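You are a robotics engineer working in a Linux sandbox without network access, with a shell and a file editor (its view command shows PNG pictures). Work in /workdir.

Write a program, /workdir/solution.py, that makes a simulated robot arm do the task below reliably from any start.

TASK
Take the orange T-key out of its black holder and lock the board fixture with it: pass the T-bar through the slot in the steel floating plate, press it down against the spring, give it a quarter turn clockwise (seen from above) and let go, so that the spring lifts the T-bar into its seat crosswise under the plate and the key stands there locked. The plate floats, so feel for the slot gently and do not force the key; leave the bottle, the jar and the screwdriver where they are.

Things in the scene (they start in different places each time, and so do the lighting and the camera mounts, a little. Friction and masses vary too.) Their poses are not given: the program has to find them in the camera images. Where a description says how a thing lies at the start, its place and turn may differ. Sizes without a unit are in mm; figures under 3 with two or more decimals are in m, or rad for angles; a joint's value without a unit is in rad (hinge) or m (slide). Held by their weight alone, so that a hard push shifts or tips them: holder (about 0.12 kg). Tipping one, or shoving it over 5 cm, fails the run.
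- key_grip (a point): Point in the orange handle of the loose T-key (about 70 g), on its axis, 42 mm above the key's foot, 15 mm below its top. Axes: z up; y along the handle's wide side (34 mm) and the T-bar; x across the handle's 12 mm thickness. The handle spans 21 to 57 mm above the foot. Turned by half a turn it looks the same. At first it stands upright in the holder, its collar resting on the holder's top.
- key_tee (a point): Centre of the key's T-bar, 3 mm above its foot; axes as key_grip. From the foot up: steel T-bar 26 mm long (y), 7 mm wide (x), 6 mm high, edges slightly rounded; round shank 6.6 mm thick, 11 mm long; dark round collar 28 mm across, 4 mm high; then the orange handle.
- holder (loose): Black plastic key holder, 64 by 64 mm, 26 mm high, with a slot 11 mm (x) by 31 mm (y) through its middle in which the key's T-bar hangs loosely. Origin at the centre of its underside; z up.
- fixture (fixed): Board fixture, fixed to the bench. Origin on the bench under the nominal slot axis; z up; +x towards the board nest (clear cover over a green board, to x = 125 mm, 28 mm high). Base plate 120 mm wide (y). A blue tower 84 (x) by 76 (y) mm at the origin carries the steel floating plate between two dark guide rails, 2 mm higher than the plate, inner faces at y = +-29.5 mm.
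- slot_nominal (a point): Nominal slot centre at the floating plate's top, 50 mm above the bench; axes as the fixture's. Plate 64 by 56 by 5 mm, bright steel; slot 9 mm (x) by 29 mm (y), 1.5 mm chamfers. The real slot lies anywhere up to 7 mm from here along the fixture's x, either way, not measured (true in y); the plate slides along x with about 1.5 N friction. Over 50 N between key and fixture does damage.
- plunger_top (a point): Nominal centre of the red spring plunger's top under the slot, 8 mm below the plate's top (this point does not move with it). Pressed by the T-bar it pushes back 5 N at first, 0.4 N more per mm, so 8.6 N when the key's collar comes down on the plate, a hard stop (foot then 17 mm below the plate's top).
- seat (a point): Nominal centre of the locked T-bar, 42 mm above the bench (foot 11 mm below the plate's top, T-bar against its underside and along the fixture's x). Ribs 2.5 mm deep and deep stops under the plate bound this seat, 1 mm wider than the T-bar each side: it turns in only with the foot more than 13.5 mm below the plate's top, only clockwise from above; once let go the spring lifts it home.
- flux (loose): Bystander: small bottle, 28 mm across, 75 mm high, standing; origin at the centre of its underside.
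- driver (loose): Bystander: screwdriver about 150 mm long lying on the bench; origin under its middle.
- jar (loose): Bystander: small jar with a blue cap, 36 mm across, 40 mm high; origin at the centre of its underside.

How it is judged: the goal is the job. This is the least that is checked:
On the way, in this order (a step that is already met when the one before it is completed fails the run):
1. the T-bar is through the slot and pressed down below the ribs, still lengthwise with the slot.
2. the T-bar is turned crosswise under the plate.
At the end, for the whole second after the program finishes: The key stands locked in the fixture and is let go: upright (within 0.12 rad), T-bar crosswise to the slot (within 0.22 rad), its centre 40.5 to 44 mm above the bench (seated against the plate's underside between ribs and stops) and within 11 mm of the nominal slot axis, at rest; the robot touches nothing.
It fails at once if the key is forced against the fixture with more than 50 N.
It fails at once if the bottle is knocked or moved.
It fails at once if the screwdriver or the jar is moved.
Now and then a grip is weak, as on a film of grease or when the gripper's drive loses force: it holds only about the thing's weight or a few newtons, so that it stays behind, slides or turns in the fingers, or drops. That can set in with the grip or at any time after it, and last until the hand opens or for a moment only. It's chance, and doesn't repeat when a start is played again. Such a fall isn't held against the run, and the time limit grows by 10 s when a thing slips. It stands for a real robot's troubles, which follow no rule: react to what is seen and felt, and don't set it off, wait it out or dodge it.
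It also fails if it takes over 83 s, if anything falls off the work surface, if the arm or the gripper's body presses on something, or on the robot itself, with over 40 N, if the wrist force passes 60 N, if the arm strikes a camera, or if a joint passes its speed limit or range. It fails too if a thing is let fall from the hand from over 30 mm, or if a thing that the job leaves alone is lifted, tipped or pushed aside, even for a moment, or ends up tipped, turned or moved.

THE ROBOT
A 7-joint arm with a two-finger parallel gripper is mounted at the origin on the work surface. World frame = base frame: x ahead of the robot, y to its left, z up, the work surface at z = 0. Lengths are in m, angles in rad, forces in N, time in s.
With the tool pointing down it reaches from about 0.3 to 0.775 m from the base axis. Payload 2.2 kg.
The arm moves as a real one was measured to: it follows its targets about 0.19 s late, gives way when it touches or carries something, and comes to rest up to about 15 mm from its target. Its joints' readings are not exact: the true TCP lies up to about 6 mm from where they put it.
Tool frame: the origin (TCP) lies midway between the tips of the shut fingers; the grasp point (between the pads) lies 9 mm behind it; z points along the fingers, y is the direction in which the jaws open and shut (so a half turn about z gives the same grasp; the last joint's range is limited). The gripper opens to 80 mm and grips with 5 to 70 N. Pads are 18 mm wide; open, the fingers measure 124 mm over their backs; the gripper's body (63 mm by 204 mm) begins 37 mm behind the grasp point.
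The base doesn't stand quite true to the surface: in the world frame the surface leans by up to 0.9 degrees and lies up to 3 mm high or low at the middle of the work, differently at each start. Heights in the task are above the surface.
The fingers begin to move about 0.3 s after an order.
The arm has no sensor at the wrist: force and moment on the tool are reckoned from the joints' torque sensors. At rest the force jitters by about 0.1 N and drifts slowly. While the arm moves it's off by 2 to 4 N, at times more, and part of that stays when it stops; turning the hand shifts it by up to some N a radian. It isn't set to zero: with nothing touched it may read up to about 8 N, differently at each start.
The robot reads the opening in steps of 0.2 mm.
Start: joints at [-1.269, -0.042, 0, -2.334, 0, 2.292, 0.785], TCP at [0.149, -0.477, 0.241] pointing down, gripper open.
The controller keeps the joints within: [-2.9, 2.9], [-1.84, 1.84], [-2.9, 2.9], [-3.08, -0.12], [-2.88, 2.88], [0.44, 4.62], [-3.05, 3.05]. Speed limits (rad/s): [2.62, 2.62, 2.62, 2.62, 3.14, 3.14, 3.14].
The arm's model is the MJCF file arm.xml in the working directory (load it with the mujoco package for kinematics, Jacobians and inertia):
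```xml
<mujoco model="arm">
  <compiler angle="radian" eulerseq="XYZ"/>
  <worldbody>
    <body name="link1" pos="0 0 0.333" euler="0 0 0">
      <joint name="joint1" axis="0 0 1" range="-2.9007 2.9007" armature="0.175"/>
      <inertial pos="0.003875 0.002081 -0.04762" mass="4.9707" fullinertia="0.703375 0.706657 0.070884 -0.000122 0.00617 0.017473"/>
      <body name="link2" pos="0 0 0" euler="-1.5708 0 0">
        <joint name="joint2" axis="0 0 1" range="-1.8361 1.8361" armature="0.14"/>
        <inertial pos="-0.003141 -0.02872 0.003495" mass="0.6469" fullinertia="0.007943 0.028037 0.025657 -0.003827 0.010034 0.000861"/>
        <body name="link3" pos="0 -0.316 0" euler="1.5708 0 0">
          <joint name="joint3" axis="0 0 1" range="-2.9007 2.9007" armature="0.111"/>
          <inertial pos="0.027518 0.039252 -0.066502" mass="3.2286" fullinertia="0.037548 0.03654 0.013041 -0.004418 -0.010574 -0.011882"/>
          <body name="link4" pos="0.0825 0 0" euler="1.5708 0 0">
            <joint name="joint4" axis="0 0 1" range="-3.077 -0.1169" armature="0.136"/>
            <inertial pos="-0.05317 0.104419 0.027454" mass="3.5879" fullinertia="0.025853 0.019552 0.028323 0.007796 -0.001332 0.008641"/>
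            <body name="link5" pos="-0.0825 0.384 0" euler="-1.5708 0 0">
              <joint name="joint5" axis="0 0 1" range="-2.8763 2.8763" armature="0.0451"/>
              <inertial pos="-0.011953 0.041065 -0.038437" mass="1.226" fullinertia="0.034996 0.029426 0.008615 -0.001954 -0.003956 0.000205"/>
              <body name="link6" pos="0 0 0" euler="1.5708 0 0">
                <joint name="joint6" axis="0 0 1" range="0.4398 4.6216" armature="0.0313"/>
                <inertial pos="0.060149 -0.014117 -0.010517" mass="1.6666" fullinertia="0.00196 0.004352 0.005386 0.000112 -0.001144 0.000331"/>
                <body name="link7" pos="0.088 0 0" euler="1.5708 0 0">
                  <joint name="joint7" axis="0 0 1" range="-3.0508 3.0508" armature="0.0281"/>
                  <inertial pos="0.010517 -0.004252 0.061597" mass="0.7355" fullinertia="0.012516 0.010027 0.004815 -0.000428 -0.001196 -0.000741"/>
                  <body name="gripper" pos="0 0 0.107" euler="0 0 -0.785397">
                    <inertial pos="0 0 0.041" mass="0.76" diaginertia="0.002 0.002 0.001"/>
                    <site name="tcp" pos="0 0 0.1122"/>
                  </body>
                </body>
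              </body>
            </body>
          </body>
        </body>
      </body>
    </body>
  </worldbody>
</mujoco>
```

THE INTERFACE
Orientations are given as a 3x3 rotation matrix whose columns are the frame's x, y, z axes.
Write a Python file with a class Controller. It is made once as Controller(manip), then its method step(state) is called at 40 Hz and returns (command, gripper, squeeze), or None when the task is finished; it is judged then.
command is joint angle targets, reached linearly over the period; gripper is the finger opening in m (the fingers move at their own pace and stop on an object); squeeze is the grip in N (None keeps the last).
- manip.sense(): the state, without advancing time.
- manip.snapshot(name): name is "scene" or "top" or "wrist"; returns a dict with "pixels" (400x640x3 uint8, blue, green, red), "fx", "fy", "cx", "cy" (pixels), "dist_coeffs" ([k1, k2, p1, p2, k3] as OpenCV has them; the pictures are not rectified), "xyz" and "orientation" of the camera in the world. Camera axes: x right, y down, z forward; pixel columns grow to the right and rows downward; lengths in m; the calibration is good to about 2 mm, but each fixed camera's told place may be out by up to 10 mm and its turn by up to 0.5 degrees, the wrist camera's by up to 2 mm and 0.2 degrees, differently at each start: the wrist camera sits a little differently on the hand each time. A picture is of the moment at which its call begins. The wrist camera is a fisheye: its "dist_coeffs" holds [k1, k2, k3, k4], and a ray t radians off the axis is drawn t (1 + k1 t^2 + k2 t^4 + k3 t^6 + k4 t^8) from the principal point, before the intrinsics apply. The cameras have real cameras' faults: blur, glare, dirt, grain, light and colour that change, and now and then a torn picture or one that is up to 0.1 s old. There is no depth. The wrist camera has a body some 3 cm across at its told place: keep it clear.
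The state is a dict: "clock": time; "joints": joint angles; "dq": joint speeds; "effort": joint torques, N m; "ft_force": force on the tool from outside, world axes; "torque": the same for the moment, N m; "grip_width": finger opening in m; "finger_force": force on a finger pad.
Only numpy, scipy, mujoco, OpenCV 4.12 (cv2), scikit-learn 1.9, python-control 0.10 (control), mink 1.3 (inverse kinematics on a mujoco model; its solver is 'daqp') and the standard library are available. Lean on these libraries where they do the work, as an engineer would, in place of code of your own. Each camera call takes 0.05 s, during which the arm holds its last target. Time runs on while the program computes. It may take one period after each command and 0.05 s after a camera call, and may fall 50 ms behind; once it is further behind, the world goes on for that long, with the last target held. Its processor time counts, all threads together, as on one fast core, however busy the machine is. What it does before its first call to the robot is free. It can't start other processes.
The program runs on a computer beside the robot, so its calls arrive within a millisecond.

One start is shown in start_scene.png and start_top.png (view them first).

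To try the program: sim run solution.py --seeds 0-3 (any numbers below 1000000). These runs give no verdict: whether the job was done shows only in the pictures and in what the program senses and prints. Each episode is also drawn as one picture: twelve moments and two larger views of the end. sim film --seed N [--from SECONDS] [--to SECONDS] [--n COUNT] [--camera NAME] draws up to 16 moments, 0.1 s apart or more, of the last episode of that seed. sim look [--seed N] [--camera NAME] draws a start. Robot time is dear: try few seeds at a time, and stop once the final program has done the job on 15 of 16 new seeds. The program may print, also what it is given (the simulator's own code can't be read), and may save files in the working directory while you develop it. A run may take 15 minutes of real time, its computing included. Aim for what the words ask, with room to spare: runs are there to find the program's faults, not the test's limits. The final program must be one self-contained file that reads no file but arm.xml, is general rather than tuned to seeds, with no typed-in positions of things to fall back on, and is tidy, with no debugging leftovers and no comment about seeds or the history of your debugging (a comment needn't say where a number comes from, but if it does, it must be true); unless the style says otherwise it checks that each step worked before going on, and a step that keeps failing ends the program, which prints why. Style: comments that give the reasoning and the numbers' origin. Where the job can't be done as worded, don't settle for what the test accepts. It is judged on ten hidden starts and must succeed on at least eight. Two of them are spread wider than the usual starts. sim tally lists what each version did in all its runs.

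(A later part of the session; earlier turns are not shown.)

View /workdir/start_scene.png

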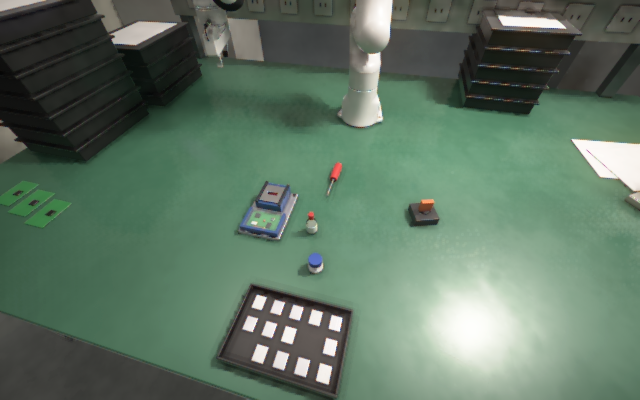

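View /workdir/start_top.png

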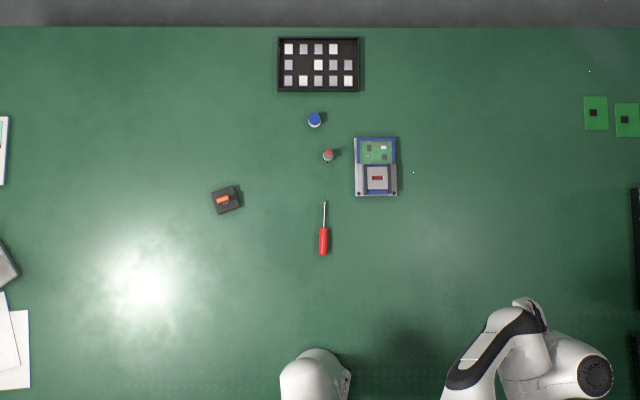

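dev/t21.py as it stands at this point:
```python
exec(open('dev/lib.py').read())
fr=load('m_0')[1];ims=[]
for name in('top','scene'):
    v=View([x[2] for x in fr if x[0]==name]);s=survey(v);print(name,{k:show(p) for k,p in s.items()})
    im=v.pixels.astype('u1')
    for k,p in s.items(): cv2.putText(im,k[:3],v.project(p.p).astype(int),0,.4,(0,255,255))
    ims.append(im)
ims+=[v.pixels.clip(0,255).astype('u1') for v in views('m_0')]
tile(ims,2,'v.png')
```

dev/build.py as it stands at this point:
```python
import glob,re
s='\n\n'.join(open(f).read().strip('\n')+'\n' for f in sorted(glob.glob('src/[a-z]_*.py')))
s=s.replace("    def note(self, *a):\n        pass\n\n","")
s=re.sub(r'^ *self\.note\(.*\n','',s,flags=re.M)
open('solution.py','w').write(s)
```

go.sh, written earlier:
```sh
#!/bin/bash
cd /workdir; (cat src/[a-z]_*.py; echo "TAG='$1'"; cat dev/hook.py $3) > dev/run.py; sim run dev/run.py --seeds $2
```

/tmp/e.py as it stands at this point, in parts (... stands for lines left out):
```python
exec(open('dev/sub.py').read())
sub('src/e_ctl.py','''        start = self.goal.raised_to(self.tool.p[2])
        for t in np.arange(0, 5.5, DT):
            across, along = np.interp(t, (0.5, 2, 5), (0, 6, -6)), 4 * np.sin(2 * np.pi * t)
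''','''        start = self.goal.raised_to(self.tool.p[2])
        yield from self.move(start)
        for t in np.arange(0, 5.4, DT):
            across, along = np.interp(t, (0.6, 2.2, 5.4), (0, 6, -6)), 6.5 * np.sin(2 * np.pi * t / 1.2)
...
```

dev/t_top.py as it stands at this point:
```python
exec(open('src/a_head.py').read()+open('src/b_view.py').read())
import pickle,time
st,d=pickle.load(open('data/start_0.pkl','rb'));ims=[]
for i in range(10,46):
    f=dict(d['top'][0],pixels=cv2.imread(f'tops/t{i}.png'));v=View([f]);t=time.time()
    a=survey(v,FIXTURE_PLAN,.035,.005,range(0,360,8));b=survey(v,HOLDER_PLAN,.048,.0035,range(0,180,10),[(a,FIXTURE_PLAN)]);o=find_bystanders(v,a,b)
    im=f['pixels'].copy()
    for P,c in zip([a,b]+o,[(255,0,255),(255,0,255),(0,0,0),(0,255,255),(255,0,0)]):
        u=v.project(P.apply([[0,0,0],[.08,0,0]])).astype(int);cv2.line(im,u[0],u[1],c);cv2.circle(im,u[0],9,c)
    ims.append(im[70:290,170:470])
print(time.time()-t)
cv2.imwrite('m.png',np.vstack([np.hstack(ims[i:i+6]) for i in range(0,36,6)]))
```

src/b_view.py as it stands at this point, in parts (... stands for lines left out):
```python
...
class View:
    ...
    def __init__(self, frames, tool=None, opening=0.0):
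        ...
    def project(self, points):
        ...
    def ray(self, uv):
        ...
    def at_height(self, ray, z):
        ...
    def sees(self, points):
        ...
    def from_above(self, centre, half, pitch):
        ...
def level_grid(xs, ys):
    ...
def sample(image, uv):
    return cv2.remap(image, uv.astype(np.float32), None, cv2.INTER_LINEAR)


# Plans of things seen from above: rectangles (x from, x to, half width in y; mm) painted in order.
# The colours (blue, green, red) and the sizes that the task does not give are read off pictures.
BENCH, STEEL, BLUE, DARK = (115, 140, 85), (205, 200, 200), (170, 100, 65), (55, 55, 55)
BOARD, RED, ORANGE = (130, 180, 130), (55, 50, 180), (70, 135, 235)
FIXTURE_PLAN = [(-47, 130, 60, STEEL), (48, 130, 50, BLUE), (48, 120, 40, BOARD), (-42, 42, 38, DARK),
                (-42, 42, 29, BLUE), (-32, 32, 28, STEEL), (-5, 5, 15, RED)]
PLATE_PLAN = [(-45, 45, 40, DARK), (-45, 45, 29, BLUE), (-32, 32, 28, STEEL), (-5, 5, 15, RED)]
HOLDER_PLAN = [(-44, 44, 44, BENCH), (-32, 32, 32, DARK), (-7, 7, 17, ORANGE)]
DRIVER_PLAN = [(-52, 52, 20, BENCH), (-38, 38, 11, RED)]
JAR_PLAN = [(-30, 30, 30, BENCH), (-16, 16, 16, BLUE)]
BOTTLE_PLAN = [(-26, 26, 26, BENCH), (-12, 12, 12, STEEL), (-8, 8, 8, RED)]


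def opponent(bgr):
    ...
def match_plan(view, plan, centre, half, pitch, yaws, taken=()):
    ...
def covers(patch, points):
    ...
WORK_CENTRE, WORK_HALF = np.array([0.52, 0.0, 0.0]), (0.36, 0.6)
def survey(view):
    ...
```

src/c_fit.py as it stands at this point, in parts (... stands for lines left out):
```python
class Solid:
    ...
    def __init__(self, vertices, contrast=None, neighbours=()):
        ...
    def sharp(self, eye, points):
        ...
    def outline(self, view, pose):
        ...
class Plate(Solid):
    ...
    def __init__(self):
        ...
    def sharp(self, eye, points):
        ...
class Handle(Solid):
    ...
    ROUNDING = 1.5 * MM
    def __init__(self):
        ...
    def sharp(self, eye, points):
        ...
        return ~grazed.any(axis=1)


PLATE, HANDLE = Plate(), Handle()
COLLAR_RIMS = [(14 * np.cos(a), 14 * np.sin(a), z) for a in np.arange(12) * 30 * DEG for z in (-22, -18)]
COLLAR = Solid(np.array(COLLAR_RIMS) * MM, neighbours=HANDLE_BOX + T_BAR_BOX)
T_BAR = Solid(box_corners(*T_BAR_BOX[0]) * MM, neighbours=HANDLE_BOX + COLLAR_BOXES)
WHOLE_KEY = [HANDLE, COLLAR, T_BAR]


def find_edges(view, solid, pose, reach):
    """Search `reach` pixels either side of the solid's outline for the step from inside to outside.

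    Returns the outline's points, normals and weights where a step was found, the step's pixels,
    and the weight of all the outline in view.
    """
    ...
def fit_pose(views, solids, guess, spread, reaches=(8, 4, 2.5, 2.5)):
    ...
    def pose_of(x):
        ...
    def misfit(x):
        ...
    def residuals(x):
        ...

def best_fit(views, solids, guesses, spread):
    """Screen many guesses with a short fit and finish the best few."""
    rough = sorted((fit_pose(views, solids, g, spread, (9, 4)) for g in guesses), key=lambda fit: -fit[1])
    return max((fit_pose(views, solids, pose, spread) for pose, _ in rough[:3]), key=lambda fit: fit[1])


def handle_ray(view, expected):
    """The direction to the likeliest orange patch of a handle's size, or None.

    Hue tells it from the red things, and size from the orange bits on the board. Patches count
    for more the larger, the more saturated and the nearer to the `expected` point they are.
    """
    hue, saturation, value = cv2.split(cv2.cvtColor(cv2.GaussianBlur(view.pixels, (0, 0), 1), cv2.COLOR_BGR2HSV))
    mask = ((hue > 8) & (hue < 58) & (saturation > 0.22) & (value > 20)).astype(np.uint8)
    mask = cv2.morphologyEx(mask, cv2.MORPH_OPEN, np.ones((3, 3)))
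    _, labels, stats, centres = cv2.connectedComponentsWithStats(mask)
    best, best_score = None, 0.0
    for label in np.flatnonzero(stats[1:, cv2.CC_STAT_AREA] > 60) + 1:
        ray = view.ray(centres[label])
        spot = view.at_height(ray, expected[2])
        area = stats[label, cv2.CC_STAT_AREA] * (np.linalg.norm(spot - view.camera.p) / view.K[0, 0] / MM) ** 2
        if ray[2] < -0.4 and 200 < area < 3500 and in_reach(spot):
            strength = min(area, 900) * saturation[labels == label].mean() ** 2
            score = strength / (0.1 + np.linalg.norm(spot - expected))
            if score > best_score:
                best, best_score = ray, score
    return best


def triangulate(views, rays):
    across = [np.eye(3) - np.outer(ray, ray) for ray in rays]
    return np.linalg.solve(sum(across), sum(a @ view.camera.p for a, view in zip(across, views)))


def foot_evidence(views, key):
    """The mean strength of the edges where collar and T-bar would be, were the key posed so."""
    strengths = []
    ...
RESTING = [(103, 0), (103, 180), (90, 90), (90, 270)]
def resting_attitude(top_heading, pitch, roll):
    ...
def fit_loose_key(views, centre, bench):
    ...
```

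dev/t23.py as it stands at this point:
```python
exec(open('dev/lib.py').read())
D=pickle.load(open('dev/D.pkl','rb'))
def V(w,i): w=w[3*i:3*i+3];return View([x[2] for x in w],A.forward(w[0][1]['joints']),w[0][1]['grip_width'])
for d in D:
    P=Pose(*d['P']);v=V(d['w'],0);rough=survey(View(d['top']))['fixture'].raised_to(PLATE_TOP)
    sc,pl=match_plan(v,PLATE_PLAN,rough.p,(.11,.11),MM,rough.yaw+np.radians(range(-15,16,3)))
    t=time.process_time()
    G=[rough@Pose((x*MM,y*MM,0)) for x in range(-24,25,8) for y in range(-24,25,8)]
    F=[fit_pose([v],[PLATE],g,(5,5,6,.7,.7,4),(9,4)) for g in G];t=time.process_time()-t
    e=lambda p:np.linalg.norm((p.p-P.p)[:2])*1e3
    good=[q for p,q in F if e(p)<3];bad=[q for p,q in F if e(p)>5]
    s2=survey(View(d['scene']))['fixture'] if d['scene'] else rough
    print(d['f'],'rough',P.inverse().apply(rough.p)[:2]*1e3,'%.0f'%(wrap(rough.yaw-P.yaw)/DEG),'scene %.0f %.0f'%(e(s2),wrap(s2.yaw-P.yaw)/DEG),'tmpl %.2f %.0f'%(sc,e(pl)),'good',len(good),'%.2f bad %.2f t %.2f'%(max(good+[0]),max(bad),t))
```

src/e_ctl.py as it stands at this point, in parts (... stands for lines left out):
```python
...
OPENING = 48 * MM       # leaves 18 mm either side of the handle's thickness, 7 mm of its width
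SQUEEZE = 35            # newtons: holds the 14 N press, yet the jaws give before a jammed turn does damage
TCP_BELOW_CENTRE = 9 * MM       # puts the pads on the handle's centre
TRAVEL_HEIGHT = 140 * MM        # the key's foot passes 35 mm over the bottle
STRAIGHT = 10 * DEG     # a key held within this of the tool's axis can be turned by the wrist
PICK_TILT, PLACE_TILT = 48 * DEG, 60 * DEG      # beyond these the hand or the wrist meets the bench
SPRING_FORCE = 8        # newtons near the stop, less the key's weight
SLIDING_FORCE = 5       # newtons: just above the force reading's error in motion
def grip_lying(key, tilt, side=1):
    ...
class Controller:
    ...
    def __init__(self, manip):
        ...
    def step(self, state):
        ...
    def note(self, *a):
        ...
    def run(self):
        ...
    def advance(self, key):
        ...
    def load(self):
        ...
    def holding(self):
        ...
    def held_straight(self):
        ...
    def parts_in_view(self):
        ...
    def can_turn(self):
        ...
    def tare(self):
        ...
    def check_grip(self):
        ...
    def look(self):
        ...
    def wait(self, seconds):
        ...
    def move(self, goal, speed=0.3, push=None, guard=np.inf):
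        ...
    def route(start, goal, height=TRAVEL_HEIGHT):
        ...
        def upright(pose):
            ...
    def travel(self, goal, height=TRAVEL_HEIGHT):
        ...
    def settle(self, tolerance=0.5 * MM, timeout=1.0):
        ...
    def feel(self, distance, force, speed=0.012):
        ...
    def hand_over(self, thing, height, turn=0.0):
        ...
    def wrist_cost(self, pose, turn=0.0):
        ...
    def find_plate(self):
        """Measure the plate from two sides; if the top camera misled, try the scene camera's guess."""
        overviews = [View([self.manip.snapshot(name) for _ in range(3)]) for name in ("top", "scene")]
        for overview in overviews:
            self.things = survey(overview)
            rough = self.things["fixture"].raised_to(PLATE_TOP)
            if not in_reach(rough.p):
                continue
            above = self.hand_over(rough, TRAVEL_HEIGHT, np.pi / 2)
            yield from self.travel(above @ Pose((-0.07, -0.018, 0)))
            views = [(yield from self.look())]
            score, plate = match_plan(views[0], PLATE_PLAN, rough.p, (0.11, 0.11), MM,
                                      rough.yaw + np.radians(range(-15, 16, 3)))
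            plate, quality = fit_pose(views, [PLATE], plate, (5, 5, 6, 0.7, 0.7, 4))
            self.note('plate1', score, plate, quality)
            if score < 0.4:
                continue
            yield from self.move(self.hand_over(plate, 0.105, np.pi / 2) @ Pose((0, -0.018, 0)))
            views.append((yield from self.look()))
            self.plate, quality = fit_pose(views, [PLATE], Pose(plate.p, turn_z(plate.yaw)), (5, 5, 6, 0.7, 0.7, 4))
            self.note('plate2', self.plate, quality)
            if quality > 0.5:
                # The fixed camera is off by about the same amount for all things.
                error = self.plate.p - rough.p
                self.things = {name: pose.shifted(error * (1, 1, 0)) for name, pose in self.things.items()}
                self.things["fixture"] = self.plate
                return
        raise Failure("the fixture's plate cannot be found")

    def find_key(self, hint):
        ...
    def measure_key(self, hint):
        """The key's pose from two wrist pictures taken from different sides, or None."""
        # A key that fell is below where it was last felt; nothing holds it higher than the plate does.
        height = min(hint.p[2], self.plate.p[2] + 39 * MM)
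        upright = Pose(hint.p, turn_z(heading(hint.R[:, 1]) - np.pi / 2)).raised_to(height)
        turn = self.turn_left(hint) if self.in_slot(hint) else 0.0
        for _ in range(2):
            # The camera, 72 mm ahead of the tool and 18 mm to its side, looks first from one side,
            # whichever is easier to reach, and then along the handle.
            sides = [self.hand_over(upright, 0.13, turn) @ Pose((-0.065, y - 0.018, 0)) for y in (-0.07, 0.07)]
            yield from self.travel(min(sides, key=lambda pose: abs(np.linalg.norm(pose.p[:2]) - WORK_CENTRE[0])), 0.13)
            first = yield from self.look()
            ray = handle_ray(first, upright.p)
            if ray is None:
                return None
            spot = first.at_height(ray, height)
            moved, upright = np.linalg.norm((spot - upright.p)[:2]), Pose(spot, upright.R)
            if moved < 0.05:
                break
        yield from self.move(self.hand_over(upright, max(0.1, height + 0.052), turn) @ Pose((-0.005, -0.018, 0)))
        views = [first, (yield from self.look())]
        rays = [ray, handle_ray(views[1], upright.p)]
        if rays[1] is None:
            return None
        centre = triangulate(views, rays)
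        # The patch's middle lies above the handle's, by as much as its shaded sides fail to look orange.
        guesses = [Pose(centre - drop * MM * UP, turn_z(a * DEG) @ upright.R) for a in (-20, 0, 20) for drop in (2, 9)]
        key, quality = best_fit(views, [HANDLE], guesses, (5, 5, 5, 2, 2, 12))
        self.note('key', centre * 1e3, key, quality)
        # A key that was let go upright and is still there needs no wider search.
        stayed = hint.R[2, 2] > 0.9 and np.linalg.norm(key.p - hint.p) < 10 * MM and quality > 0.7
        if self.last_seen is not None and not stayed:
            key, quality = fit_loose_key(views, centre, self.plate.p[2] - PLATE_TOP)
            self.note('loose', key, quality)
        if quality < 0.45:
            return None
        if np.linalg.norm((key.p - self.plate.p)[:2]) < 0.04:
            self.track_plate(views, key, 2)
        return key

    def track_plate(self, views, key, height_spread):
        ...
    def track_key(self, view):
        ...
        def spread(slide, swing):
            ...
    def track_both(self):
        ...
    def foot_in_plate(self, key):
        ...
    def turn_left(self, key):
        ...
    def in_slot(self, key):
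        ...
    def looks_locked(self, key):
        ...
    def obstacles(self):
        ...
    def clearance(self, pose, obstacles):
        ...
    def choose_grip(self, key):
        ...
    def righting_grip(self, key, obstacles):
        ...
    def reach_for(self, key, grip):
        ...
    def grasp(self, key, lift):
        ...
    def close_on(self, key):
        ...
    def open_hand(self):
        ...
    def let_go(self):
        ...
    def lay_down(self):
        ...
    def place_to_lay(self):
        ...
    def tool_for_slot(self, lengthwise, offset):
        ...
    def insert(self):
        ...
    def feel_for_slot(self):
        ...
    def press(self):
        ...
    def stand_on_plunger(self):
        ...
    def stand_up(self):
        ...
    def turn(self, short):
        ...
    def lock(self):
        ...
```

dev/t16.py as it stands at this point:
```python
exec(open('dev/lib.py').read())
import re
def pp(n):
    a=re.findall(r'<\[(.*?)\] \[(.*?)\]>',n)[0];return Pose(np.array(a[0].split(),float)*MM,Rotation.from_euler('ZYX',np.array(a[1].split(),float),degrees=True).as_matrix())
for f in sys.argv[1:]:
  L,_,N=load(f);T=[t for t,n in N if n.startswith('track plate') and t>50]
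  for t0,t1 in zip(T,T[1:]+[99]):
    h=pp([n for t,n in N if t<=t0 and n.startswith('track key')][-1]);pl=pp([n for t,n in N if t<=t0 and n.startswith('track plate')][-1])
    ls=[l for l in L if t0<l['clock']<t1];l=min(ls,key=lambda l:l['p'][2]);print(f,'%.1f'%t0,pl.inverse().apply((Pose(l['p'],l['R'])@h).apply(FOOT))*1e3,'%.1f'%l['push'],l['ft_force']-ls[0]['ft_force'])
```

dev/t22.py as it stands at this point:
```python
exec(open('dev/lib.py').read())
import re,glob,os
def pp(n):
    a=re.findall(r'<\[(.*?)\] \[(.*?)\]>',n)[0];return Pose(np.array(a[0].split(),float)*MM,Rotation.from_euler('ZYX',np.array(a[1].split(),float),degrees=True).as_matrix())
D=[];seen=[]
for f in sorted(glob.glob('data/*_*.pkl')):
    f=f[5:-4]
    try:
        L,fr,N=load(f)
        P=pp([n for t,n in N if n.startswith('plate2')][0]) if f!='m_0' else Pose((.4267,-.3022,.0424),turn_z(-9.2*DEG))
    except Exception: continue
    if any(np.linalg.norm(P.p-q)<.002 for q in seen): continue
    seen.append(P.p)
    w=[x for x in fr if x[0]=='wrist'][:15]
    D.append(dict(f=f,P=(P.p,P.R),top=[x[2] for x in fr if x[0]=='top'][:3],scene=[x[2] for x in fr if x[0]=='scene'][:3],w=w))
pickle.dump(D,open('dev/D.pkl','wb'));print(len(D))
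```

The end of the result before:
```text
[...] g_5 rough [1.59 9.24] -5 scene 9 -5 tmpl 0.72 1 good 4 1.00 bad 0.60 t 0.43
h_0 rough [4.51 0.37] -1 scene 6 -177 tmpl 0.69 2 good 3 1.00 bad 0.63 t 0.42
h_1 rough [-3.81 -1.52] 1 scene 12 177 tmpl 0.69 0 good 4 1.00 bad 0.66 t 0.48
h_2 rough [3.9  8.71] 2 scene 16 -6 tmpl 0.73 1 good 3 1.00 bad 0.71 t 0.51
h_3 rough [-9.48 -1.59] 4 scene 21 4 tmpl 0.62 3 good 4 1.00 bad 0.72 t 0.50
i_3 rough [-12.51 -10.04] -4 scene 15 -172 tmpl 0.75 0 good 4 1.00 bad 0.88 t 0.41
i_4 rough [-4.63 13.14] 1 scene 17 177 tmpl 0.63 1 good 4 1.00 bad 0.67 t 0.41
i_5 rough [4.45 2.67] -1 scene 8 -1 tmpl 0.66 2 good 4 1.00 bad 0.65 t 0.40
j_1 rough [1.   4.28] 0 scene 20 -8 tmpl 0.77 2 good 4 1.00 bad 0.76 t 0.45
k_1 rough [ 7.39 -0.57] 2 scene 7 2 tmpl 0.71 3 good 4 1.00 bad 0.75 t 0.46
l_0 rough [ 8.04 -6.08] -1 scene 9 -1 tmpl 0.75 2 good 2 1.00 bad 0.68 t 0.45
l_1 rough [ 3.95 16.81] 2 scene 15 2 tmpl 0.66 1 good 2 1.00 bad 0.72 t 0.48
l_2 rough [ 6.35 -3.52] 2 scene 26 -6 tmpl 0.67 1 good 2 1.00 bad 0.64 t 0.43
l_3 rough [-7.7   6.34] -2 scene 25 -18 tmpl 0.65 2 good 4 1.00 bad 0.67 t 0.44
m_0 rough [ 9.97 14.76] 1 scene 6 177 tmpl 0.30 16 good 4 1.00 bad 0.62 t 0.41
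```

```bash
cd /workdir; cat > /tmp/e.py <<'E'
exec(open('dev/sub.py').read())
sub('src/b_view.py','PLATE_PLAN = [(-45, 45, 40, DARK), (-45, 45, 29, BLUE), (-32, 32, 28, STEEL), (-5, 5, 15, RED)]\n','')
sub('src/c_fit.py','''def handle_ray(''','''def search_plate(view, rough):
    """The plate's pose near `rough`, and a score that is over 1 for a clear outline with a slot in it.

    The steel's look changes too much with the light for a template, so its edges are sought from a
    grid of guesses. The grid covers the fixed camera's error (some 20 mm) and the plate's float.
    """
    def score(plate, quality):
        # In green, both the slot's shadow and the red plunger are darker than the steel to either side.
        strips = plate.apply(level_grid((-11, -9, -2, 2, 9, 11), range(-12, 13, 2)) * MM)
        left, slot, right = np.median(sample(view.pixels, view.project(strips))[..., 1].T.reshape(3, -1), axis=1) + 1
        return quality + np.clip(1 - slot / min(left, right), 0, 0.3)

    ticks = np.arange(-32, 33, 8) * MM
    guesses = [rough @ Pose(offset) for offset in level_grid(ticks, ticks).reshape(-1, 3)]
    plate, _ = max((fit_pose([view], [PLATE], guess, PLATE_SPREAD, (9, 4)) for guess in guesses),
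                   key=lambda fit: score(*fit))
    plate, quality = fit_pose([view], [PLATE], plate, PLATE_SPREAD)
    return plate, score(plate, quality)


def handle_ray(''','''WHOLE_KEY = [HANDLE, COLLAR, T_BAR]
''','''WHOLE_KEY = [HANDLE, COLLAR, T_BAR]
PLATE_SPREAD = (5, 5, 6, 0.7, 0.7, 4)       # for `fit_pose`; the bench leans by less than a degree
''')
E
python /tmp/e.py; cat > dev/t23.py <<'E'
exec(open('dev/lib.py').read())
D=pickle.load(open('dev/D.pkl','rb'))
def V(w,i): w=w[3*i:3*i+3];return View([x[2] for x in w],A.forward(w[0][1]['joints']),w[0][1]['grip_width'])
for d in D:
    P=Pose(*d['P']);v=V(d['w'],0);rough=survey(View(d['top']))['fixture'].raised_to(PLATE_TOP)
    t=time.process_time();pl,sc=search_plate(v,rough);t=time.process_time()-t
    e=lambda p:np.linalg.norm((p.p-P.p)[:2])*1e3
    bad=[search_plate(v,P@Pose(o))[1] for o in ((.055,0,0),(0,.055,0))]
    print(d['f'],'%.2f err %.1f t %.2f'%(sc,e(pl),t),np.array(bad))
E
python dev/t23.py
```

```text
a_0 1.30 err 0.4 t 0.72 [0.79 0.85]
a_1 1.30 err 0.8 t 0.73 [0.71 0.88]
b_0 1.30 err 0.3 t 0.77 [0.86 0.91]
b_1 1.30 err 0.3 t 0.84 [0.87 0.93]
c_0 1.30 err 0.7 t 0.89 [0.89 0.89]
c_1 1.30 err 0.5 t 0.85 [0.62 0.88]
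c_2 1.30 err 0.1 t 0.90 [0.84 0.85]
c_3 1.30 err 0.2 t 0.70 [0.86 0.86]
c_4 1.30 err 0.4 t 0.79 [0.78 0.86]
c_5 1.28 err 0.3 t 0.82 [0.75 0.86]
c_6 1.30 err 0.2 t 0.76 [0.85 0.85]
d_0 1.30 err 0.4 t 0.65 [0.51 0.89]
f_0 1.30 err 0.4 t 0.68 [0.75 0.89]
f_1 1.30 err 0.4 t 0.63 [0.64 0.77]
f_2 1.30 err 0.3 t 0.68 [0.74 0.89]
f_3 1.30 err 0.5 t 0.67 [0.68 0.92]
g_0 1.26 err 0.1 t 0.71 [0.76 0.99]
g_1 1.30 err 0.0 t 0.68 [0.8  0.87]
g_2 1.30 err 0.1 t 0.68 [0.69 0.84]
g_3 1.30 err 1.3 t 0.75 [0.91 0.92]
g_4 1.30 err 1.5 t 0.70 [0.88 0.86]
g_5 1.30 err 0.4 t 0.76 [0.76 0.85]
h_0 1.30 err 0.4 t 0.74 [0.87 0.92]
h_1 1.30 err 0.3 t 0.68 [0.67 0.87]
h_2 1.30 err 0.8 t 0.74 [0.78 0.87]
h_3 1.30 err 1.1 t 0.74 [0.81 0.88]
i_3 1.30 err 0.3 t 0.71 [0.78 0.91]
i_4 1.30 err 0.7 t 0.73 [0.78 0.88]
i_5 1.30 err 1.0 t 0.74 [0.84 0.85]
j_1 1.30 err 0.9 t 0.68 [0.85 0.97]
k_1 1.30 err 1.5 t 0.76 [0.71 1.  ]
l_0 1.30 err 0.7 t 0.72 [0.82 0.88]
l_1 1.30 err 0.4 t 0.71 [0.77 0.79]
l_2 1.30 err 1.9 t 0.66 [0.79 0.93]
l_3 1.30 err 1.2 t 0.68 [0.46 0.78]
m_0 1.19 err 0.3 t 0.67 [0.77 0.73]
```

```bash
cd /workdir; cat > /tmp/e.py <<'E'
exec(open('dev/sub.py').read())
sub('src/e_ctl.py','''        """Measure the plate from two sides; if the top camera misled, try the scene camera's guess."""
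        overviews = [View([self.manip.snapshot(name) for _ in range(3)]) for name in ("top", "scene")]
        for overview in overviews:
''','''        """Measure the plate from two sides. Glare calls for another viewpoint, a wrong guess for another camera."""
        top, scene = (View([self.manip.snapshot(name) for _ in range(3)]) for name in ("top", "scene"))
        for overview, stand_back in ((top, 0.07), (top, 0.02), (scene, 0.07)):
''','Pose((-0.07, -0.018, 0)))\n            views','Pose((-stand_back, -0.018, 0)))\n            views',
'''            score, plate = match_plan(views[0], PLATE_PLAN, rough.p, (0.11, 0.11), MM,
                                      rough.yaw + np.radians(range(-15, 16, 3)))
            plate, quality = fit_pose(views, [PLATE], plate, (5, 5, 6, 0.7, 0.7, 4))
            self.note('plate1', score, plate, quality)
            if score < 0.4:
''','''            plate, score = search_plate(views[0], rough)
            self.note('plate1', score, plate)
            if score < 1:
''','turn_z(plate.yaw)), (5, 5, 6, 0.7, 0.7, 4))','turn_z(plate.yaw)), PLATE_SPREAD)')
E
python /tmp/e.py; cat > dev/per.py <<'E'

_D=Controller
class Controller(_D):
    def advance(s,key):
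        raise Failure('perception only')
        yield
E
dev/go.sh p 102,200-212 dev/per.py | grep -v "peaks\|printed\|drawn\|perception only" | cut -c1-140
```

```text
seed 102: ran (10.77 s, 1.27 s of it while the program computed)
    data/p_0.pkl
    3.0 plate1 1.174 <[ 426.67 -302.55   42.09] [-9.15 -0.14 -0.16]>
    5.2 plate2 <[ 427.45 -302.65   41.57] [-9.11  0.02 -0.38]> 0.8665
    9.3 key [548.13 310.13  55.14] <[546.11 312.66  47.39] [37.78  1.83 -0.53]> 0.8443
seed 200: ran (25.87 s, 1.3 s of it while the program computed)
    data/p_1.pkl
    2.9 plate1 1.3 <[ 539.52 -126.78   50.19] [-14.57  -0.05  -0.03]>
    4.9 plate2 <[ 540.18 -126.9    49.6 ] [-14.56  -0.25  -0.42]> 0.8612
    24.5 key [428.91 325.72  51.02] <[428.28 325.11  46.22] [-8.31 -0.96 -0.48]> 0.8962
seed 201: ran (10.72 s, 1.24 s of it while the program computed)
    data/p_3.pkl
    3.3 plate1 1.3 <[ 556.85 -239.06   43.89] [ 4.02 -0.02 -0.23]>
    5.2 plate2 <[ 557.35 -239.05   42.41] [ 4.04 -0.08 -0.59]> 0.9728
    9.3 key [423.51 140.2   45.34] <[423.62 139.88  43.44] [ 0.59 -0.12  1.22]> 0.9648
seed 202: ran (10.72 s, 1.39 s of it while the program computed)
    data/p_2.pkl
    3.3 plate1 1.3 <[ 522.67 -287.42   44.69] [ 8.77 -0.05 -0.15]>
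    5.3 plate2 <[ 523.74 -287.22   43.87] [ 8.76  0.11 -0.29]> 0.7692
    9.3 key [419.02 179.62  47.37] <[419.44 179.77  44.32] [30.61  1.58  0.82]> 0.8695
seed 203: ran (10.29 s, 1.37 s of it while the program computed)
    data/p_4.pkl
    2.9 plate1 1.3 <[ 593.89 -250.22   51.68] [-12.34   0.01  -0.36]>
    4.9 plate2 <[ 594.35 -250.41   50.5 ] [-12.32  -0.06  -0.69]> 1
    8.9 key [600.22 236.34  49.69] <[600.68 236.27  46.73] [176.17  -0.23   2.2 ]> 0.8916
seed 204: ran (10.38 s, 1.41 s of it while the program computed)
    data/p_5.pkl
    2.9 plate1 1.3 <[496.3  -60.78  49.8 ] [-12.5   -0.11  -0.04]>
    5.0 plate2 <[496.72 -60.78  48.91] [-12.45  -0.02  -0.63]> 0.9789
    9.0 key [416.23 290.52  53.04] <[416.11 290.24  49.19] [176.3   -0.91  -0.28]> 0.9487
seed 205: ran (10.48 s, 1.43 s of it while the program computed)
    data/p_6.pkl
    3.1 plate1 1.3 <[ 665.1  -183.76   50.89] [-14.34   0.08  -0.17]>
    5.2 plate2 <[ 665.24 -183.78   49.5 ] [-14.35   0.05  -0.75]> 1
    9.1 key [467.2   60.18  49.27] <[467.6   60.34  46.61] [151.04  -0.44  -0.81]> 0.9801
seed 206: ran (10.31 s, 1.43 s of it while the program computed)
    data/p_7.pkl
    2.8 plate1 1.3 <[ 451.6  -219.58   45.64] [-7.96 -0.05 -0.11]>
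    4.9 plate2 <[ 452.62 -219.69   44.7 ] [-7.9  -0.18 -0.44]> 0.7601
    8.9 key [603.62 256.68  44.42] <[604.65 257.48  44.79] [26.03 -1.02 -2.63]> 0.8695
seed 207: ran (11.08 s, 1.36 s of it while the program computed)
    data/p_8.pkl
    3.4 plate1 1.3 <[ 590.26 -283.53   51.89] [ 3.31  0.04 -0.15]>
    5.5 plate2 <[ 590.93 -283.46   49.92] [ 3.62  0.19 -0.79]> 0.8568
    9.7 key [483.42 284.12  51.92] <[483.93 283.83  50.13] [18.8   1.7   0.16]> 0.8269
seed 208: ran (10.09 s, 1.37 s of it while the program computed)
    data/p_9.pkl
    2.9 plate1 1.3 <[ 496.52 -132.48   50.1 ] [ 2.   0.1 -0. ]>
    4.9 plate2 <[ 496.98 -132.42   49.47] [ 2.14  0.05 -0.56]> 0.9719
    8.7 key [481.42 256.81  54.6 ] <[481.32 257.07  51.15] [19.19  0.31 -1.04]> 0.9653
seed 209: ran (11.5 s, 1.35 s of it while the program computed)
    data/p_10.pkl
    4.1 plate1 1.3 <[508.73 178.08  52.17] [-22.31  -0.08  -0.02]>
    6.1 plate2 <[508.97 178.09  51.61] [-22.29   0.05  -0.8 ]> 1
    10.1 key [ 599.58 -147.48   46.81] <[ 600.12 -146.18   47.83] [17.9   0.83 -0.56]> 0.9246
seed 210: ran (12.22 s, 1.22 s of it while the program computed)
    data/p_11.pkl
    4.6 plate1 1.3 <[543.61 321.56  44.96] [5.6  0.17 0.13]>
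    6.6 plate2 <[544.05 321.62  45.6 ] [ 5.55 -0.08 -0.82]> 0.8869
    10.8 key [ 579.21 -116.09   52.93] <[ 579.04 -116.95   46.88] [179.16  -0.37   1.28]> 0.9507
seed 211: ran (11.27 s, 1.34 s of it while the program computed)
    data/p_12.pkl
    3.3 plate1 1.3 <[ 475.12 -320.4    46.43] [ 6.38  0.15 -0.04]>
    5.3 plate2 <[ 476.48 -320.21   45.29] [ 6.59  0.13 -0.45]> 0.7511
    9.8 key [389.23 296.63  51.66] <[389.26 296.48  48.14] [8.99 0.53 0.88]> 0.9419
seed 212: ran (11.3 s, 1.25 s of it while the program computed)
    data/p_13.pkl
    3.9 plate1 1.3 <[408.6  141.11  49.32] [13.28 -0.03 -0.07]>
    5.9 plate2 <[409.14 141.34  48.89] [13.3  -0.13 -0.96]> 0.8709
    9.9 key [ 496.16 -235.44   54.47] <[ 496.18 -235.77   48.92] [ 9.78  0.43 -2.35]> 0.9032
14 run
```

```bash
cd /workdir; sed -i "s/'m_0'/sys.argv[1]/g; s/tile(ims,2/tile(ims,3/" dev/t21.py; python dev/t21.py p_1
```

View /workdir/v.png

```text
top {'fixture': '[ 530.11 -128.56   35.  ] [-16.   0.   0.]', 'driver': '[324.   4.  12.] [176.   0.   0.]', 'holder': '[415.5 320.5  48. ] [170.   0.   0.]', 'jar': '[732.  48.  40.] [0. 0. 0.]', 'bottle': '[608.  16.  70.] [0. 0. 0.]'}
scene {'fixture': '[ 530.11 -118.56   35.  ] [-16.   0.   0.]', 'driver': '[324.  12.  12.] [0. 0. 0.]', 'holder': '[419. 324.  48.] [70.  0.  0.]', 'jar': '[736.  52.  40.] [0. 0. 0.]', 'bottle': '[612.  20.  70.] [0. 0. 0.]'}
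```

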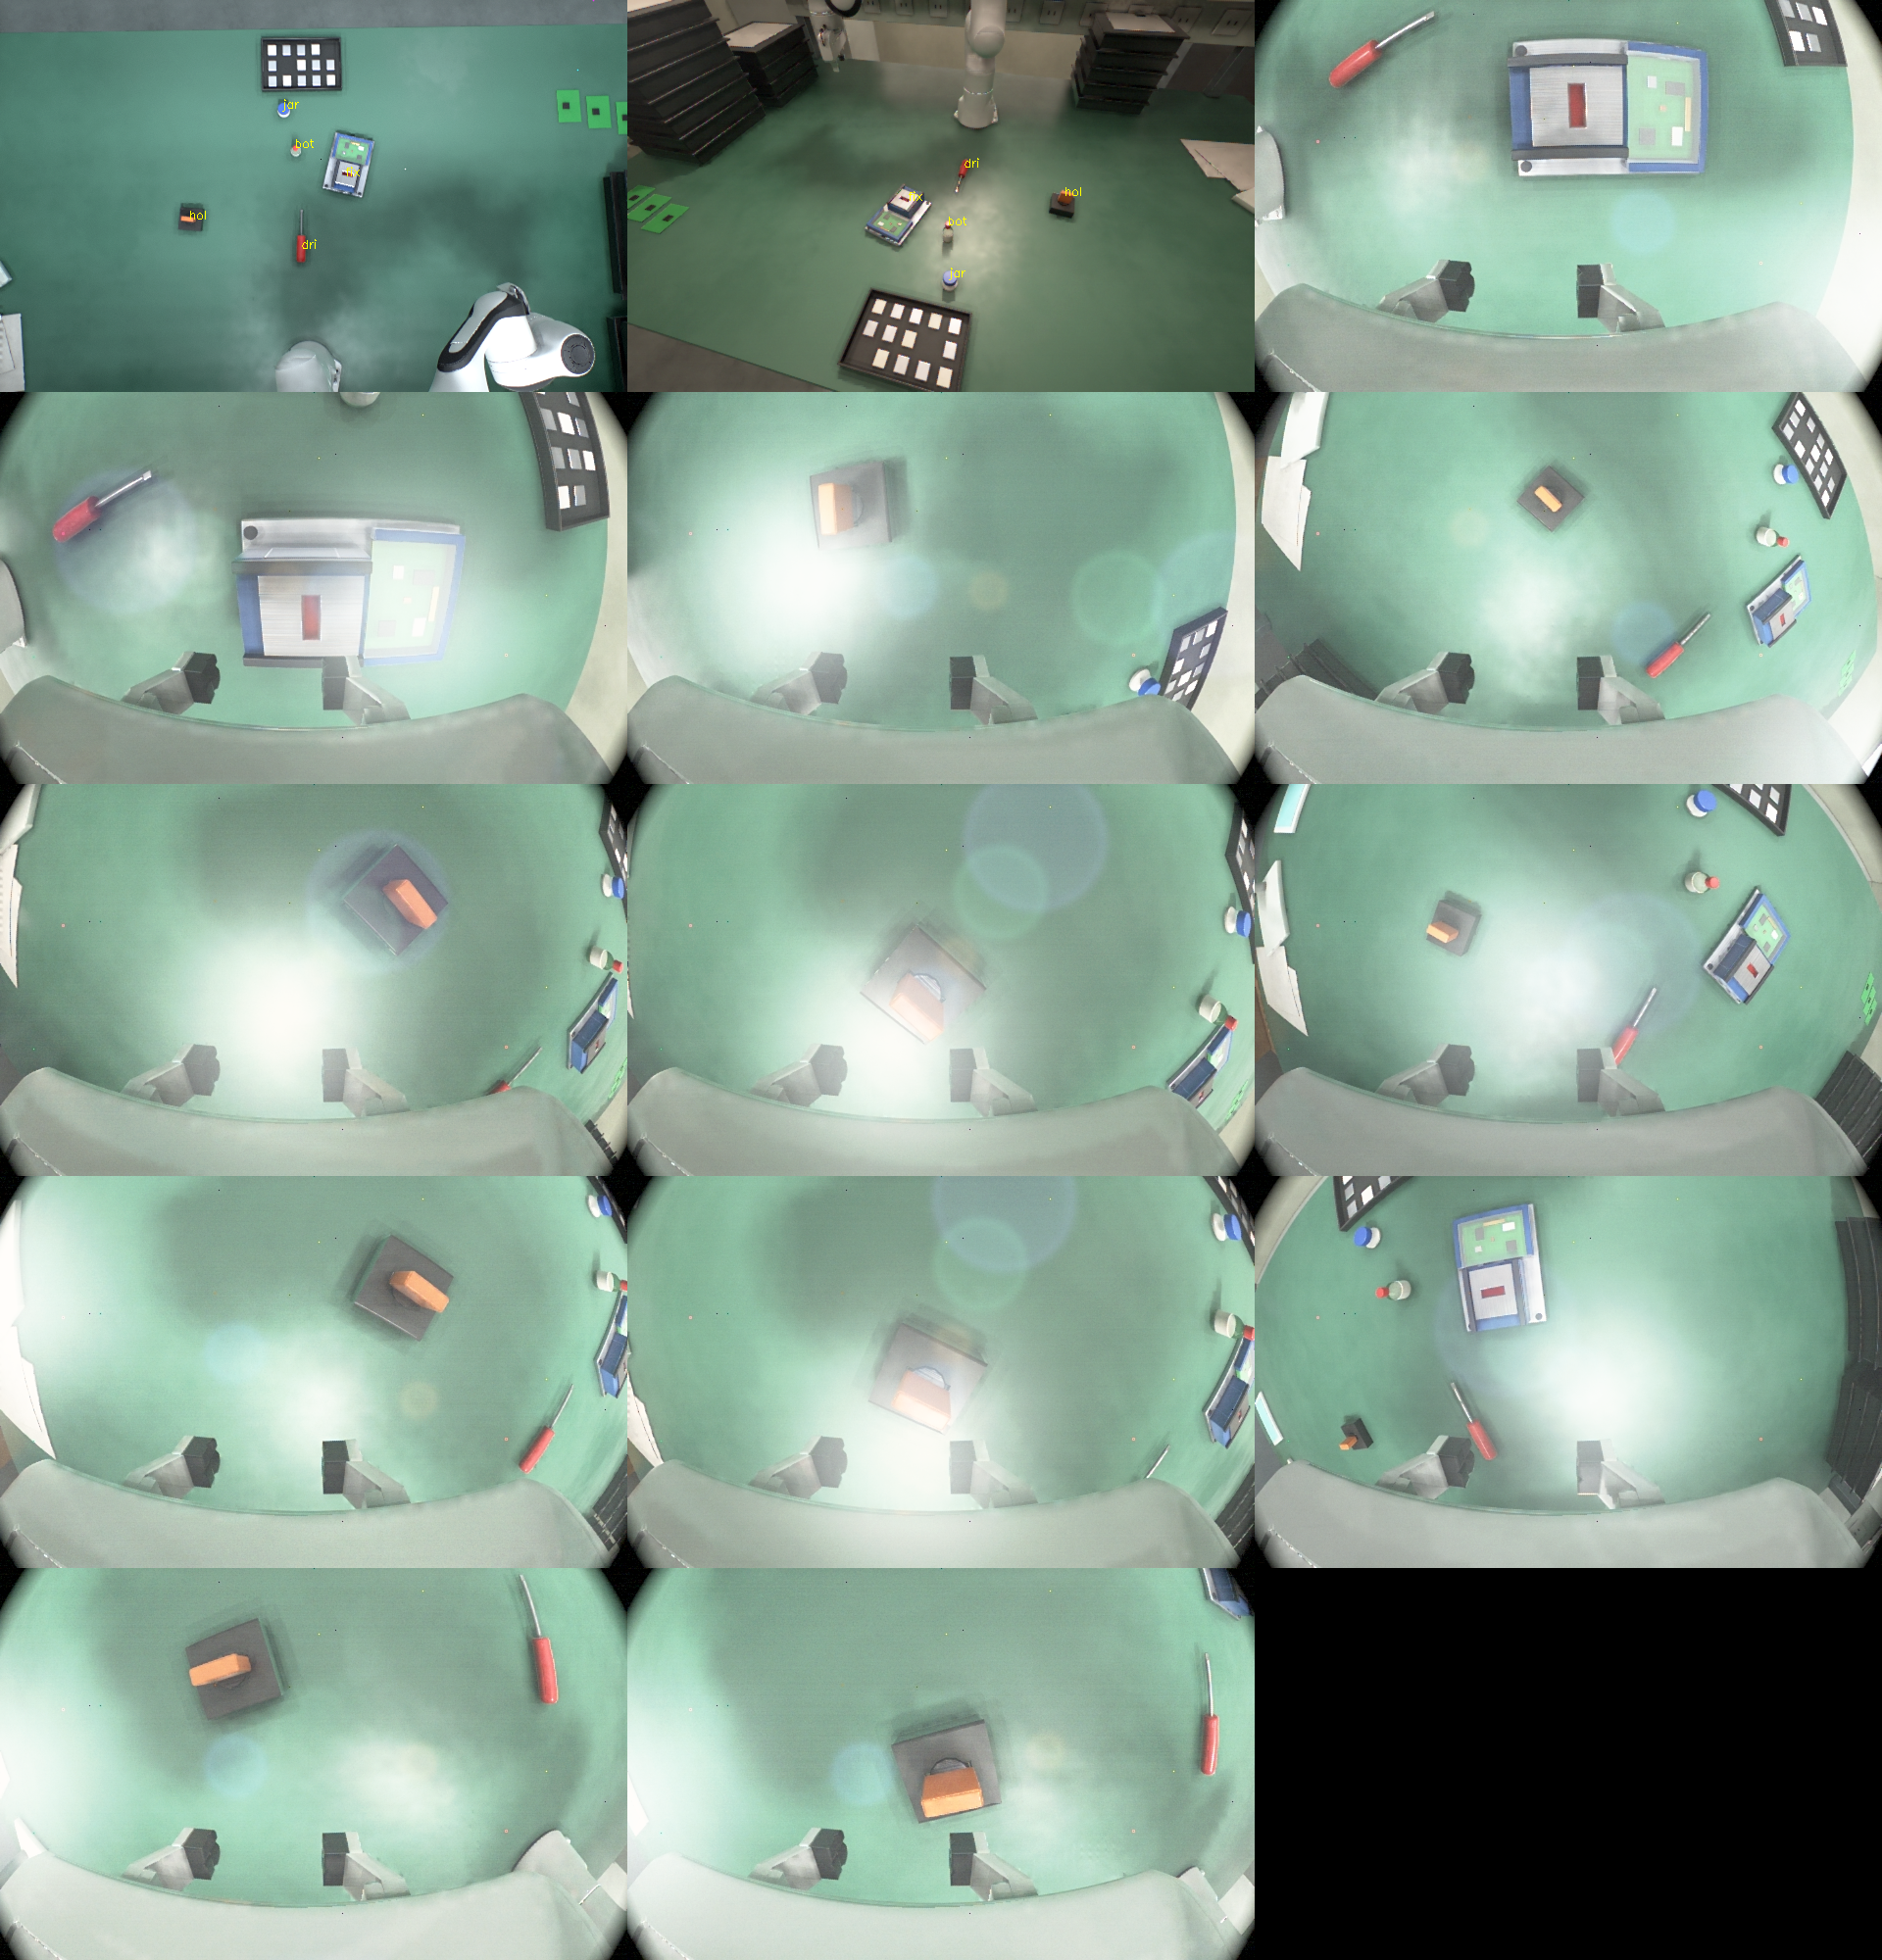

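```bash
cd /workdir; cat > dev/t24.py <<'E'
exec(open('dev/lib.py').read())
import re,glob
def pp(n):
    a=re.findall(r'<\[(.*?)\] \[(.*?)\]>',n)[0];return Pose(np.array(a[0].split(),float)*MM,Rotation.from_euler('ZYX',np.array(a[1].split(),float),degrees=True).as_matrix())
K=[];seen=[]
for f in sorted(glob.glob('data/*_*.pkl')):
    f=f[5:-4]
    try: L,fr,N=load(f)
    except Exception: continue
    w=[x for x in fr if x[0]=='wrist']
    for t,n in N:
        if not n.startswith('key '): continue
        lo=[m for s,m in N if s==t and m.startswith('loose')];k=pp(lo[0] if lo else n)
        if float((lo[0] if lo else n).split()[-1])<.6 or any(np.linalg.norm(k.p-q)<.002 for q in seen): continue
        seen.append(k.p)
        idx=[i for i in range(0,len(w)-2,3) if w[i][1]['clock']<t]
        for i in idx[2:] if f=='p_1' else idx[-2:]:
            K.append((f,t,k.p,w[i:i+3]))
pickle.dump(K,open('dev/K.pkl','wb'));print(len(K))
E
python dev/t24.py; cat > dev/t25.py <<'E'
exec(open('dev/lib.py').read())
K=pickle.load(open('dev/K.pkl','rb'));E=[];T=0
for f,t,p,w in K:
    v=View([x[2] for x in w],A.forward(w[0][1]['joints']),w[0][1]['grip_width'])
    t0=time.process_time();r=handle_ray(v,p+(.015,.015,0));T+=time.process_time()-t0
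    e=999 if r is None else np.linalg.norm(np.cross(p-v.camera.p,r))*1e3
    E.append(e)
    if e>10: print(f,'%.0f'%t,'%.0f'%e)
print(len(E),np.percentile(E,[50,90,97]),T/len(E))
E
python dev/t25.py; cat > /tmp/e.py <<'E'
exec(open('dev/sub.py').read())
s=open('src/c_fit.py').read()
a=s.index('def handle_ray');b=s.index('def triangulate')
s=s[:a]+'''def handle_ray(view, expected):
    """The direction to the likeliest orange patch of a handle's size, or None.

    Hue tells it from the red things, and size from the orange bits on the board. Glare can wash the
    handle's saturation down to 0.1, so patches are cut at several levels. They count for more the
    larger, the more saturated and the nearer to the `expected` point they are.
    """
    hue, saturation, value = cv2.split(cv2.cvtColor(cv2.GaussianBlur(view.pixels, (0, 0), 1), cv2.COLOR_BGR2HSV))
    best, best_score = None, 0.0
    for level in (0.22, 0.13, 0.07):
        mask = ((hue > 8) & (hue < 58) & (saturation > level) & (value > 20)).astype(np.uint8)
        mask = cv2.morphologyEx(mask, cv2.MORPH_OPEN, np.ones((3, 3)))
        _, labels, stats, centres = cv2.connectedComponentsWithStats(mask)
        for label in np.flatnonzero(stats[1:, cv2.CC_STAT_AREA] > 60) + 1:
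            ray = view.ray(centres[label])
            spot = view.at_height(ray, expected[2])
            area = stats[label, cv2.CC_STAT_AREA] * (np.linalg.norm(spot - view.camera.p) / view.K[0, 0] / MM) ** 2
            if ray[2] < -0.4 and 200 < area < 3500 and in_reach(spot):
                strength = min(area, 900) * saturation[labels == label].mean() ** 2
                score = strength / (0.1 + np.linalg.norm(spot - expected))
                if score > best_score:
                    best, best_score = ray, score
    return best


'''+s[b:]
open('src/c_fit.py','w').write(s)
sub('src/e_ctl.py','''        # A key that was let go upright and is still there needs no wider search.
        stayed = hint.R[2, 2] > 0.9 and np.linalg.norm(key.p - hint.p) < 10 * MM and quality > 0.7
        if self.last_seen is not None and not stayed:
''','''        # A clear fit needs no wider search if the key is untouched, or was let go upright and is still there.
        stayed = self.last_seen is None or (hint.R[2, 2] > 0.9 and np.linalg.norm(key.p - hint.p) < 10 * MM)
        if quality < 0.7 or not stayed:
''')
E
python /tmp/e.py; python dev/t25.py
```

```text
266
j_0 25 13
p_1 24 999
p_1 24 999
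p_1 24 999
266 [1.53 2.84 5.23] 0.0029035806842105205
j_0 25 13
266 [1.48 2.83 4.2 ] 0.0054252401503759335
```

```bash
cd /workdir; dev/go.sh q 200,102 | cut -c1-150
```

```text
seed 200: ran (35.13 s, 1.65 s of it while the program computed)
  peaks (forces smoothed over 0.04 s; joint_speed as a share of its limit): {'wrist_N': 12.79, 'joint_speed': 0.59}
  printed:
    data/q_0.pkl
    2.9 plate1 1.3 <[ 539.54 -126.79   50.14] [-14.59  -0.06  -0.04]>
    5.0 plate2 <[ 540.15 -126.91   49.71] [-14.6   -0.24  -0.38]> 0.8941
    8.9 key [426.8  326.41  54.13] <[425.67 326.62  45.68] [170.96   0.15  -0.76]> 0.849
    11.9 closed <[-0.1  -0.2  -8.79] [-90.01  -0.12 179.22]> 0.01172 34.85
    11.9 held <[ 0.25 -0.61 -8.55] [-90.06  -0.05 179.67]> 1
    12.9 track key <[ 0.38 -0.61 -8.5 ] [ -90.04   -0.07 -179.99]> 1 0.1178
    17.0 track key <[ 0.59 -0.62 -8.45] [ -90.05   -0.11 -179.61]> 1 0.07053
    17.9 track key <[ 0.57 -0.61 -8.5 ] [ -90.04   -0.15 -179.37]> 1 0.1982
    17.9 track plate <[ 540.47 -127.13   50.03] [-14.63  -0.26  -0.39]> 1 key in plate <[-0.43 -0.4  48.26] [-179.94   -0.25    0.03]>
    22.3 9 N [ -0.37   0.3  -17.44] 8.082
    22.4 14 N [ -0.07   0.35 -17.32] 8.082
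    23.2 track key <[ 0.54 -0.62 -8.46] [ -90.05   -0.16 -179.27]> 1 0.1003
    23.2 track plate <[ 540.78 -126.61   50.09] [-14.61  -0.25  -0.4 ]> 1 key in plate <[-0.11 -0.53 21.64] [179.95  -0.16  -0.29]>
    25.5 track key <[ 0.33 -0.49 -8.37] [ -90.     -0.21 -179.77]> 0.9874 0.2278
    25.5 track plate <[ 540.56 -127.46   50.66] [-14.58  -0.26  -0.4 ]> 1 key in plate <[-0.01  0.38 21.01] [101.91  -0.3   -0.11]>
    28.9 rise 6.327 True -1.672
    33.6 key [ 541.05 -126.25   90.24] <[ 541.65 -128.59   78.98] [74.68 -0.63  1.89]> 0.8388
    33.6 track plate <[ 543.46 -129.56   48.88] [-14.53  -0.25  -0.43]> 0.896 key in plate <[-1.87  0.25 30.1 ] [89.2  -1.05  2.15]>
    33.6 locked? 8.862 2.394 -0.7726
    The key is locked.
seed 102: ran (34.01 s, 1.68 s of it while the program computed)
  peaks (forces smoothed over 0.04 s; joint_speed as a share of its limit): {'wrist_N': 14.19, 'joint_speed': 0.65}
  printed:
    data/q_1.pkl
    3.1 plate1 1.181 <[ 426.66 -302.54   42.09] [-9.15 -0.14 -0.14]>
    5.3 plate2 <[ 427.45 -302.64   41.59] [-9.12  0.02 -0.39]> 0.8665
    9.4 key [548.15 310.    55.39] <[546.18 312.65  47.26] [37.52  1.64 -0.46]> 0.8351
    12.5 closed <[ 0.06 -0.18 -8.68] [ 89.99  -1.62 179.55]> 0.01172 34.98
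    12.5 held <[ 0.2  -0.23 -8.57] [ 89.95  -0.01 179.43]> 0.9866
    13.4 track key <[ 0.18 -0.2  -8.41] [ 89.96  -0.   179.57]> 1 0.1754
    18.0 track key <[ 0.17 -0.18 -8.42] [ 89.97   0.03 179.39]> 0.7975 0.142
    19.1 track key <[ 0.21 -0.15 -8.47] [ 89.99   0.04 179.75]> 0.9228 0.2919
    19.1 track plate <[ 427.74 -302.44   41.94] [-9.09  0.01 -0.39]> 1 key in plate <[-0.34 -0.49 48.41] [-0.06  0.04  0.67]>
    22.2 9 N [  0.35   0.13 -15.68] 8.654
    22.2 14 N [  0.54   0.06 -15.81] 9.115
    23.1 track key <[ 0.05 -0.17 -8.56] [ 89.97   0.03 179.65]> 1 0.2487
    23.1 track plate <[ 427.81 -302.02   42.2 ] [-8.98  0.03 -0.37]> 1 key in plate <[ 0.33 -0.73 23.16] [-0.07 -0.13  0.22]>
    25.4 track key <[-0.01 -0.06 -8.39] [ 90.04   0.1  179.74]> 0.9866 0.2335
    25.4 track plate <[ 427.72 -302.57   42.67] [-9.04  0.02 -0.37]> 1 key in plate <[-0.03 -0.98 22.88] [-78.09   0.28   0.07]>
    27.8 rise 6.319 True -1.658
    32.5 key [ 427.16 -302.66   74.3 ] <[ 427.64 -302.93   71.07] [-100.04    0.04    0.81]> 0.9799
    32.5 track plate <[ 428.09 -303.85   42.59] [-9.07 -0.02 -0.38]> 0.9875 key in plate <[-0.58  0.64 28.49] [-90.97   0.42   0.79]>
    32.5 locked? 10.51 0.8906 -0.9751
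    The key is locked.
seed 102 drawn, picture: /workdir/pics/film_73_102.png
seed 200 drawn, picture: /workdir/pics/film_73_200.png
2 run
```

```bash
cd /workdir; python dev/build.py; python -m py_compile solution.py; awk 'length>120{print FNR": "length}' solution.py; grep -n -i "note(\|debug\|seed" solution.py; grep -n "from_above\|match_plan\|taken=" solution.py; sim run solution.py --seeds 300-307 | grep -v printed:
```

```text
190:    def from_above(self, centre, half, pitch):
225:def match_plan(view, plan, centre, half, pitch, yaws, taken=()):
230:    points, colours = view.from_above(centre, half, pitch)
270:        _, found[name] = match_plan(view, plan, centre, WORK_HALF, pitch * MM, np.radians(yaws), taken)
seed 300: ran (36.45 s, 1.52 s of it while the program computed)
  peaks (forces smoothed over 0.04 s; joint_speed as a share of its limit): {'wrist_N': 16.65, 'joint_speed': 0.47}
    The key is locked.
seed 301: ran (47.79 s, 1.67 s of it while the program computed)
  peaks (forces smoothed over 0.04 s; joint_speed as a share of its limit): {'wrist_N': 15.33, 'joint_speed': 0.47}
    Setback: the key jams while turning.
    The key is locked.
seed 302: ran (39.03 s, 1.43 s of it while the program computed)
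  peaks (forces smoothed over 0.04 s; joint_speed as a share of its limit): {'wrist_N': 16.9, 'joint_speed': 0.56}
    The key is locked.
seed 303: ran (37.28 s, 1.57 s of it while the program computed)
  peaks (forces smoothed over 0.04 s; joint_speed as a share of its limit): {'wrist_N': 16.14, 'joint_speed': 0.51}
    The key is locked.
seed 304: ran (35.06 s, 1.66 s of it while the program computed)
  peaks (forces smoothed over 0.04 s; joint_speed as a share of its limit): {'wrist_N': 13.64, 'joint_speed': 0.65}
    The key is locked.
seed 305: ran (36.38 s, 1.82 s of it while the program computed)
  peaks (forces smoothed over 0.04 s; joint_speed as a share of its limit): {'wrist_N': 13.85, 'joint_speed': 0.47}
    The key is locked.
seed 306: ran (34.55 s, 1.57 s of it while the program computed)
  peaks (forces smoothed over 0.04 s; joint_speed as a share of its limit): {'wrist_N': 13.16, 'joint_speed': 0.47}
    The key is locked.
seed 307: ran (34.0 s, 1.6 s of it while the program computed)
  peaks (forces smoothed over 0.04 s; joint_speed as a share of its limit): {'wrist_N': 13.74, 'joint_speed': 0.64}
    The key is locked.
seed 300 drawn, picture: /workdir/pics/film_81_300.png
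seed 301 drawn, picture: /workdir/pics/film_81_301.png
seed 302 drawn, picture: /workdir/pics/film_81_302.png
seed 303 drawn, picture: /workdir/pics/film_81_303.png
seed 304 drawn, picture: /workdir/pics/film_81_304.png
seed 305 drawn, picture: /workdir/pics/film_81_305.png
seed 306 drawn, picture: /workdir/pics/film_81_306.png
seed 307 drawn, picture: /workdir/pics/film_81_307.png
8 run
```

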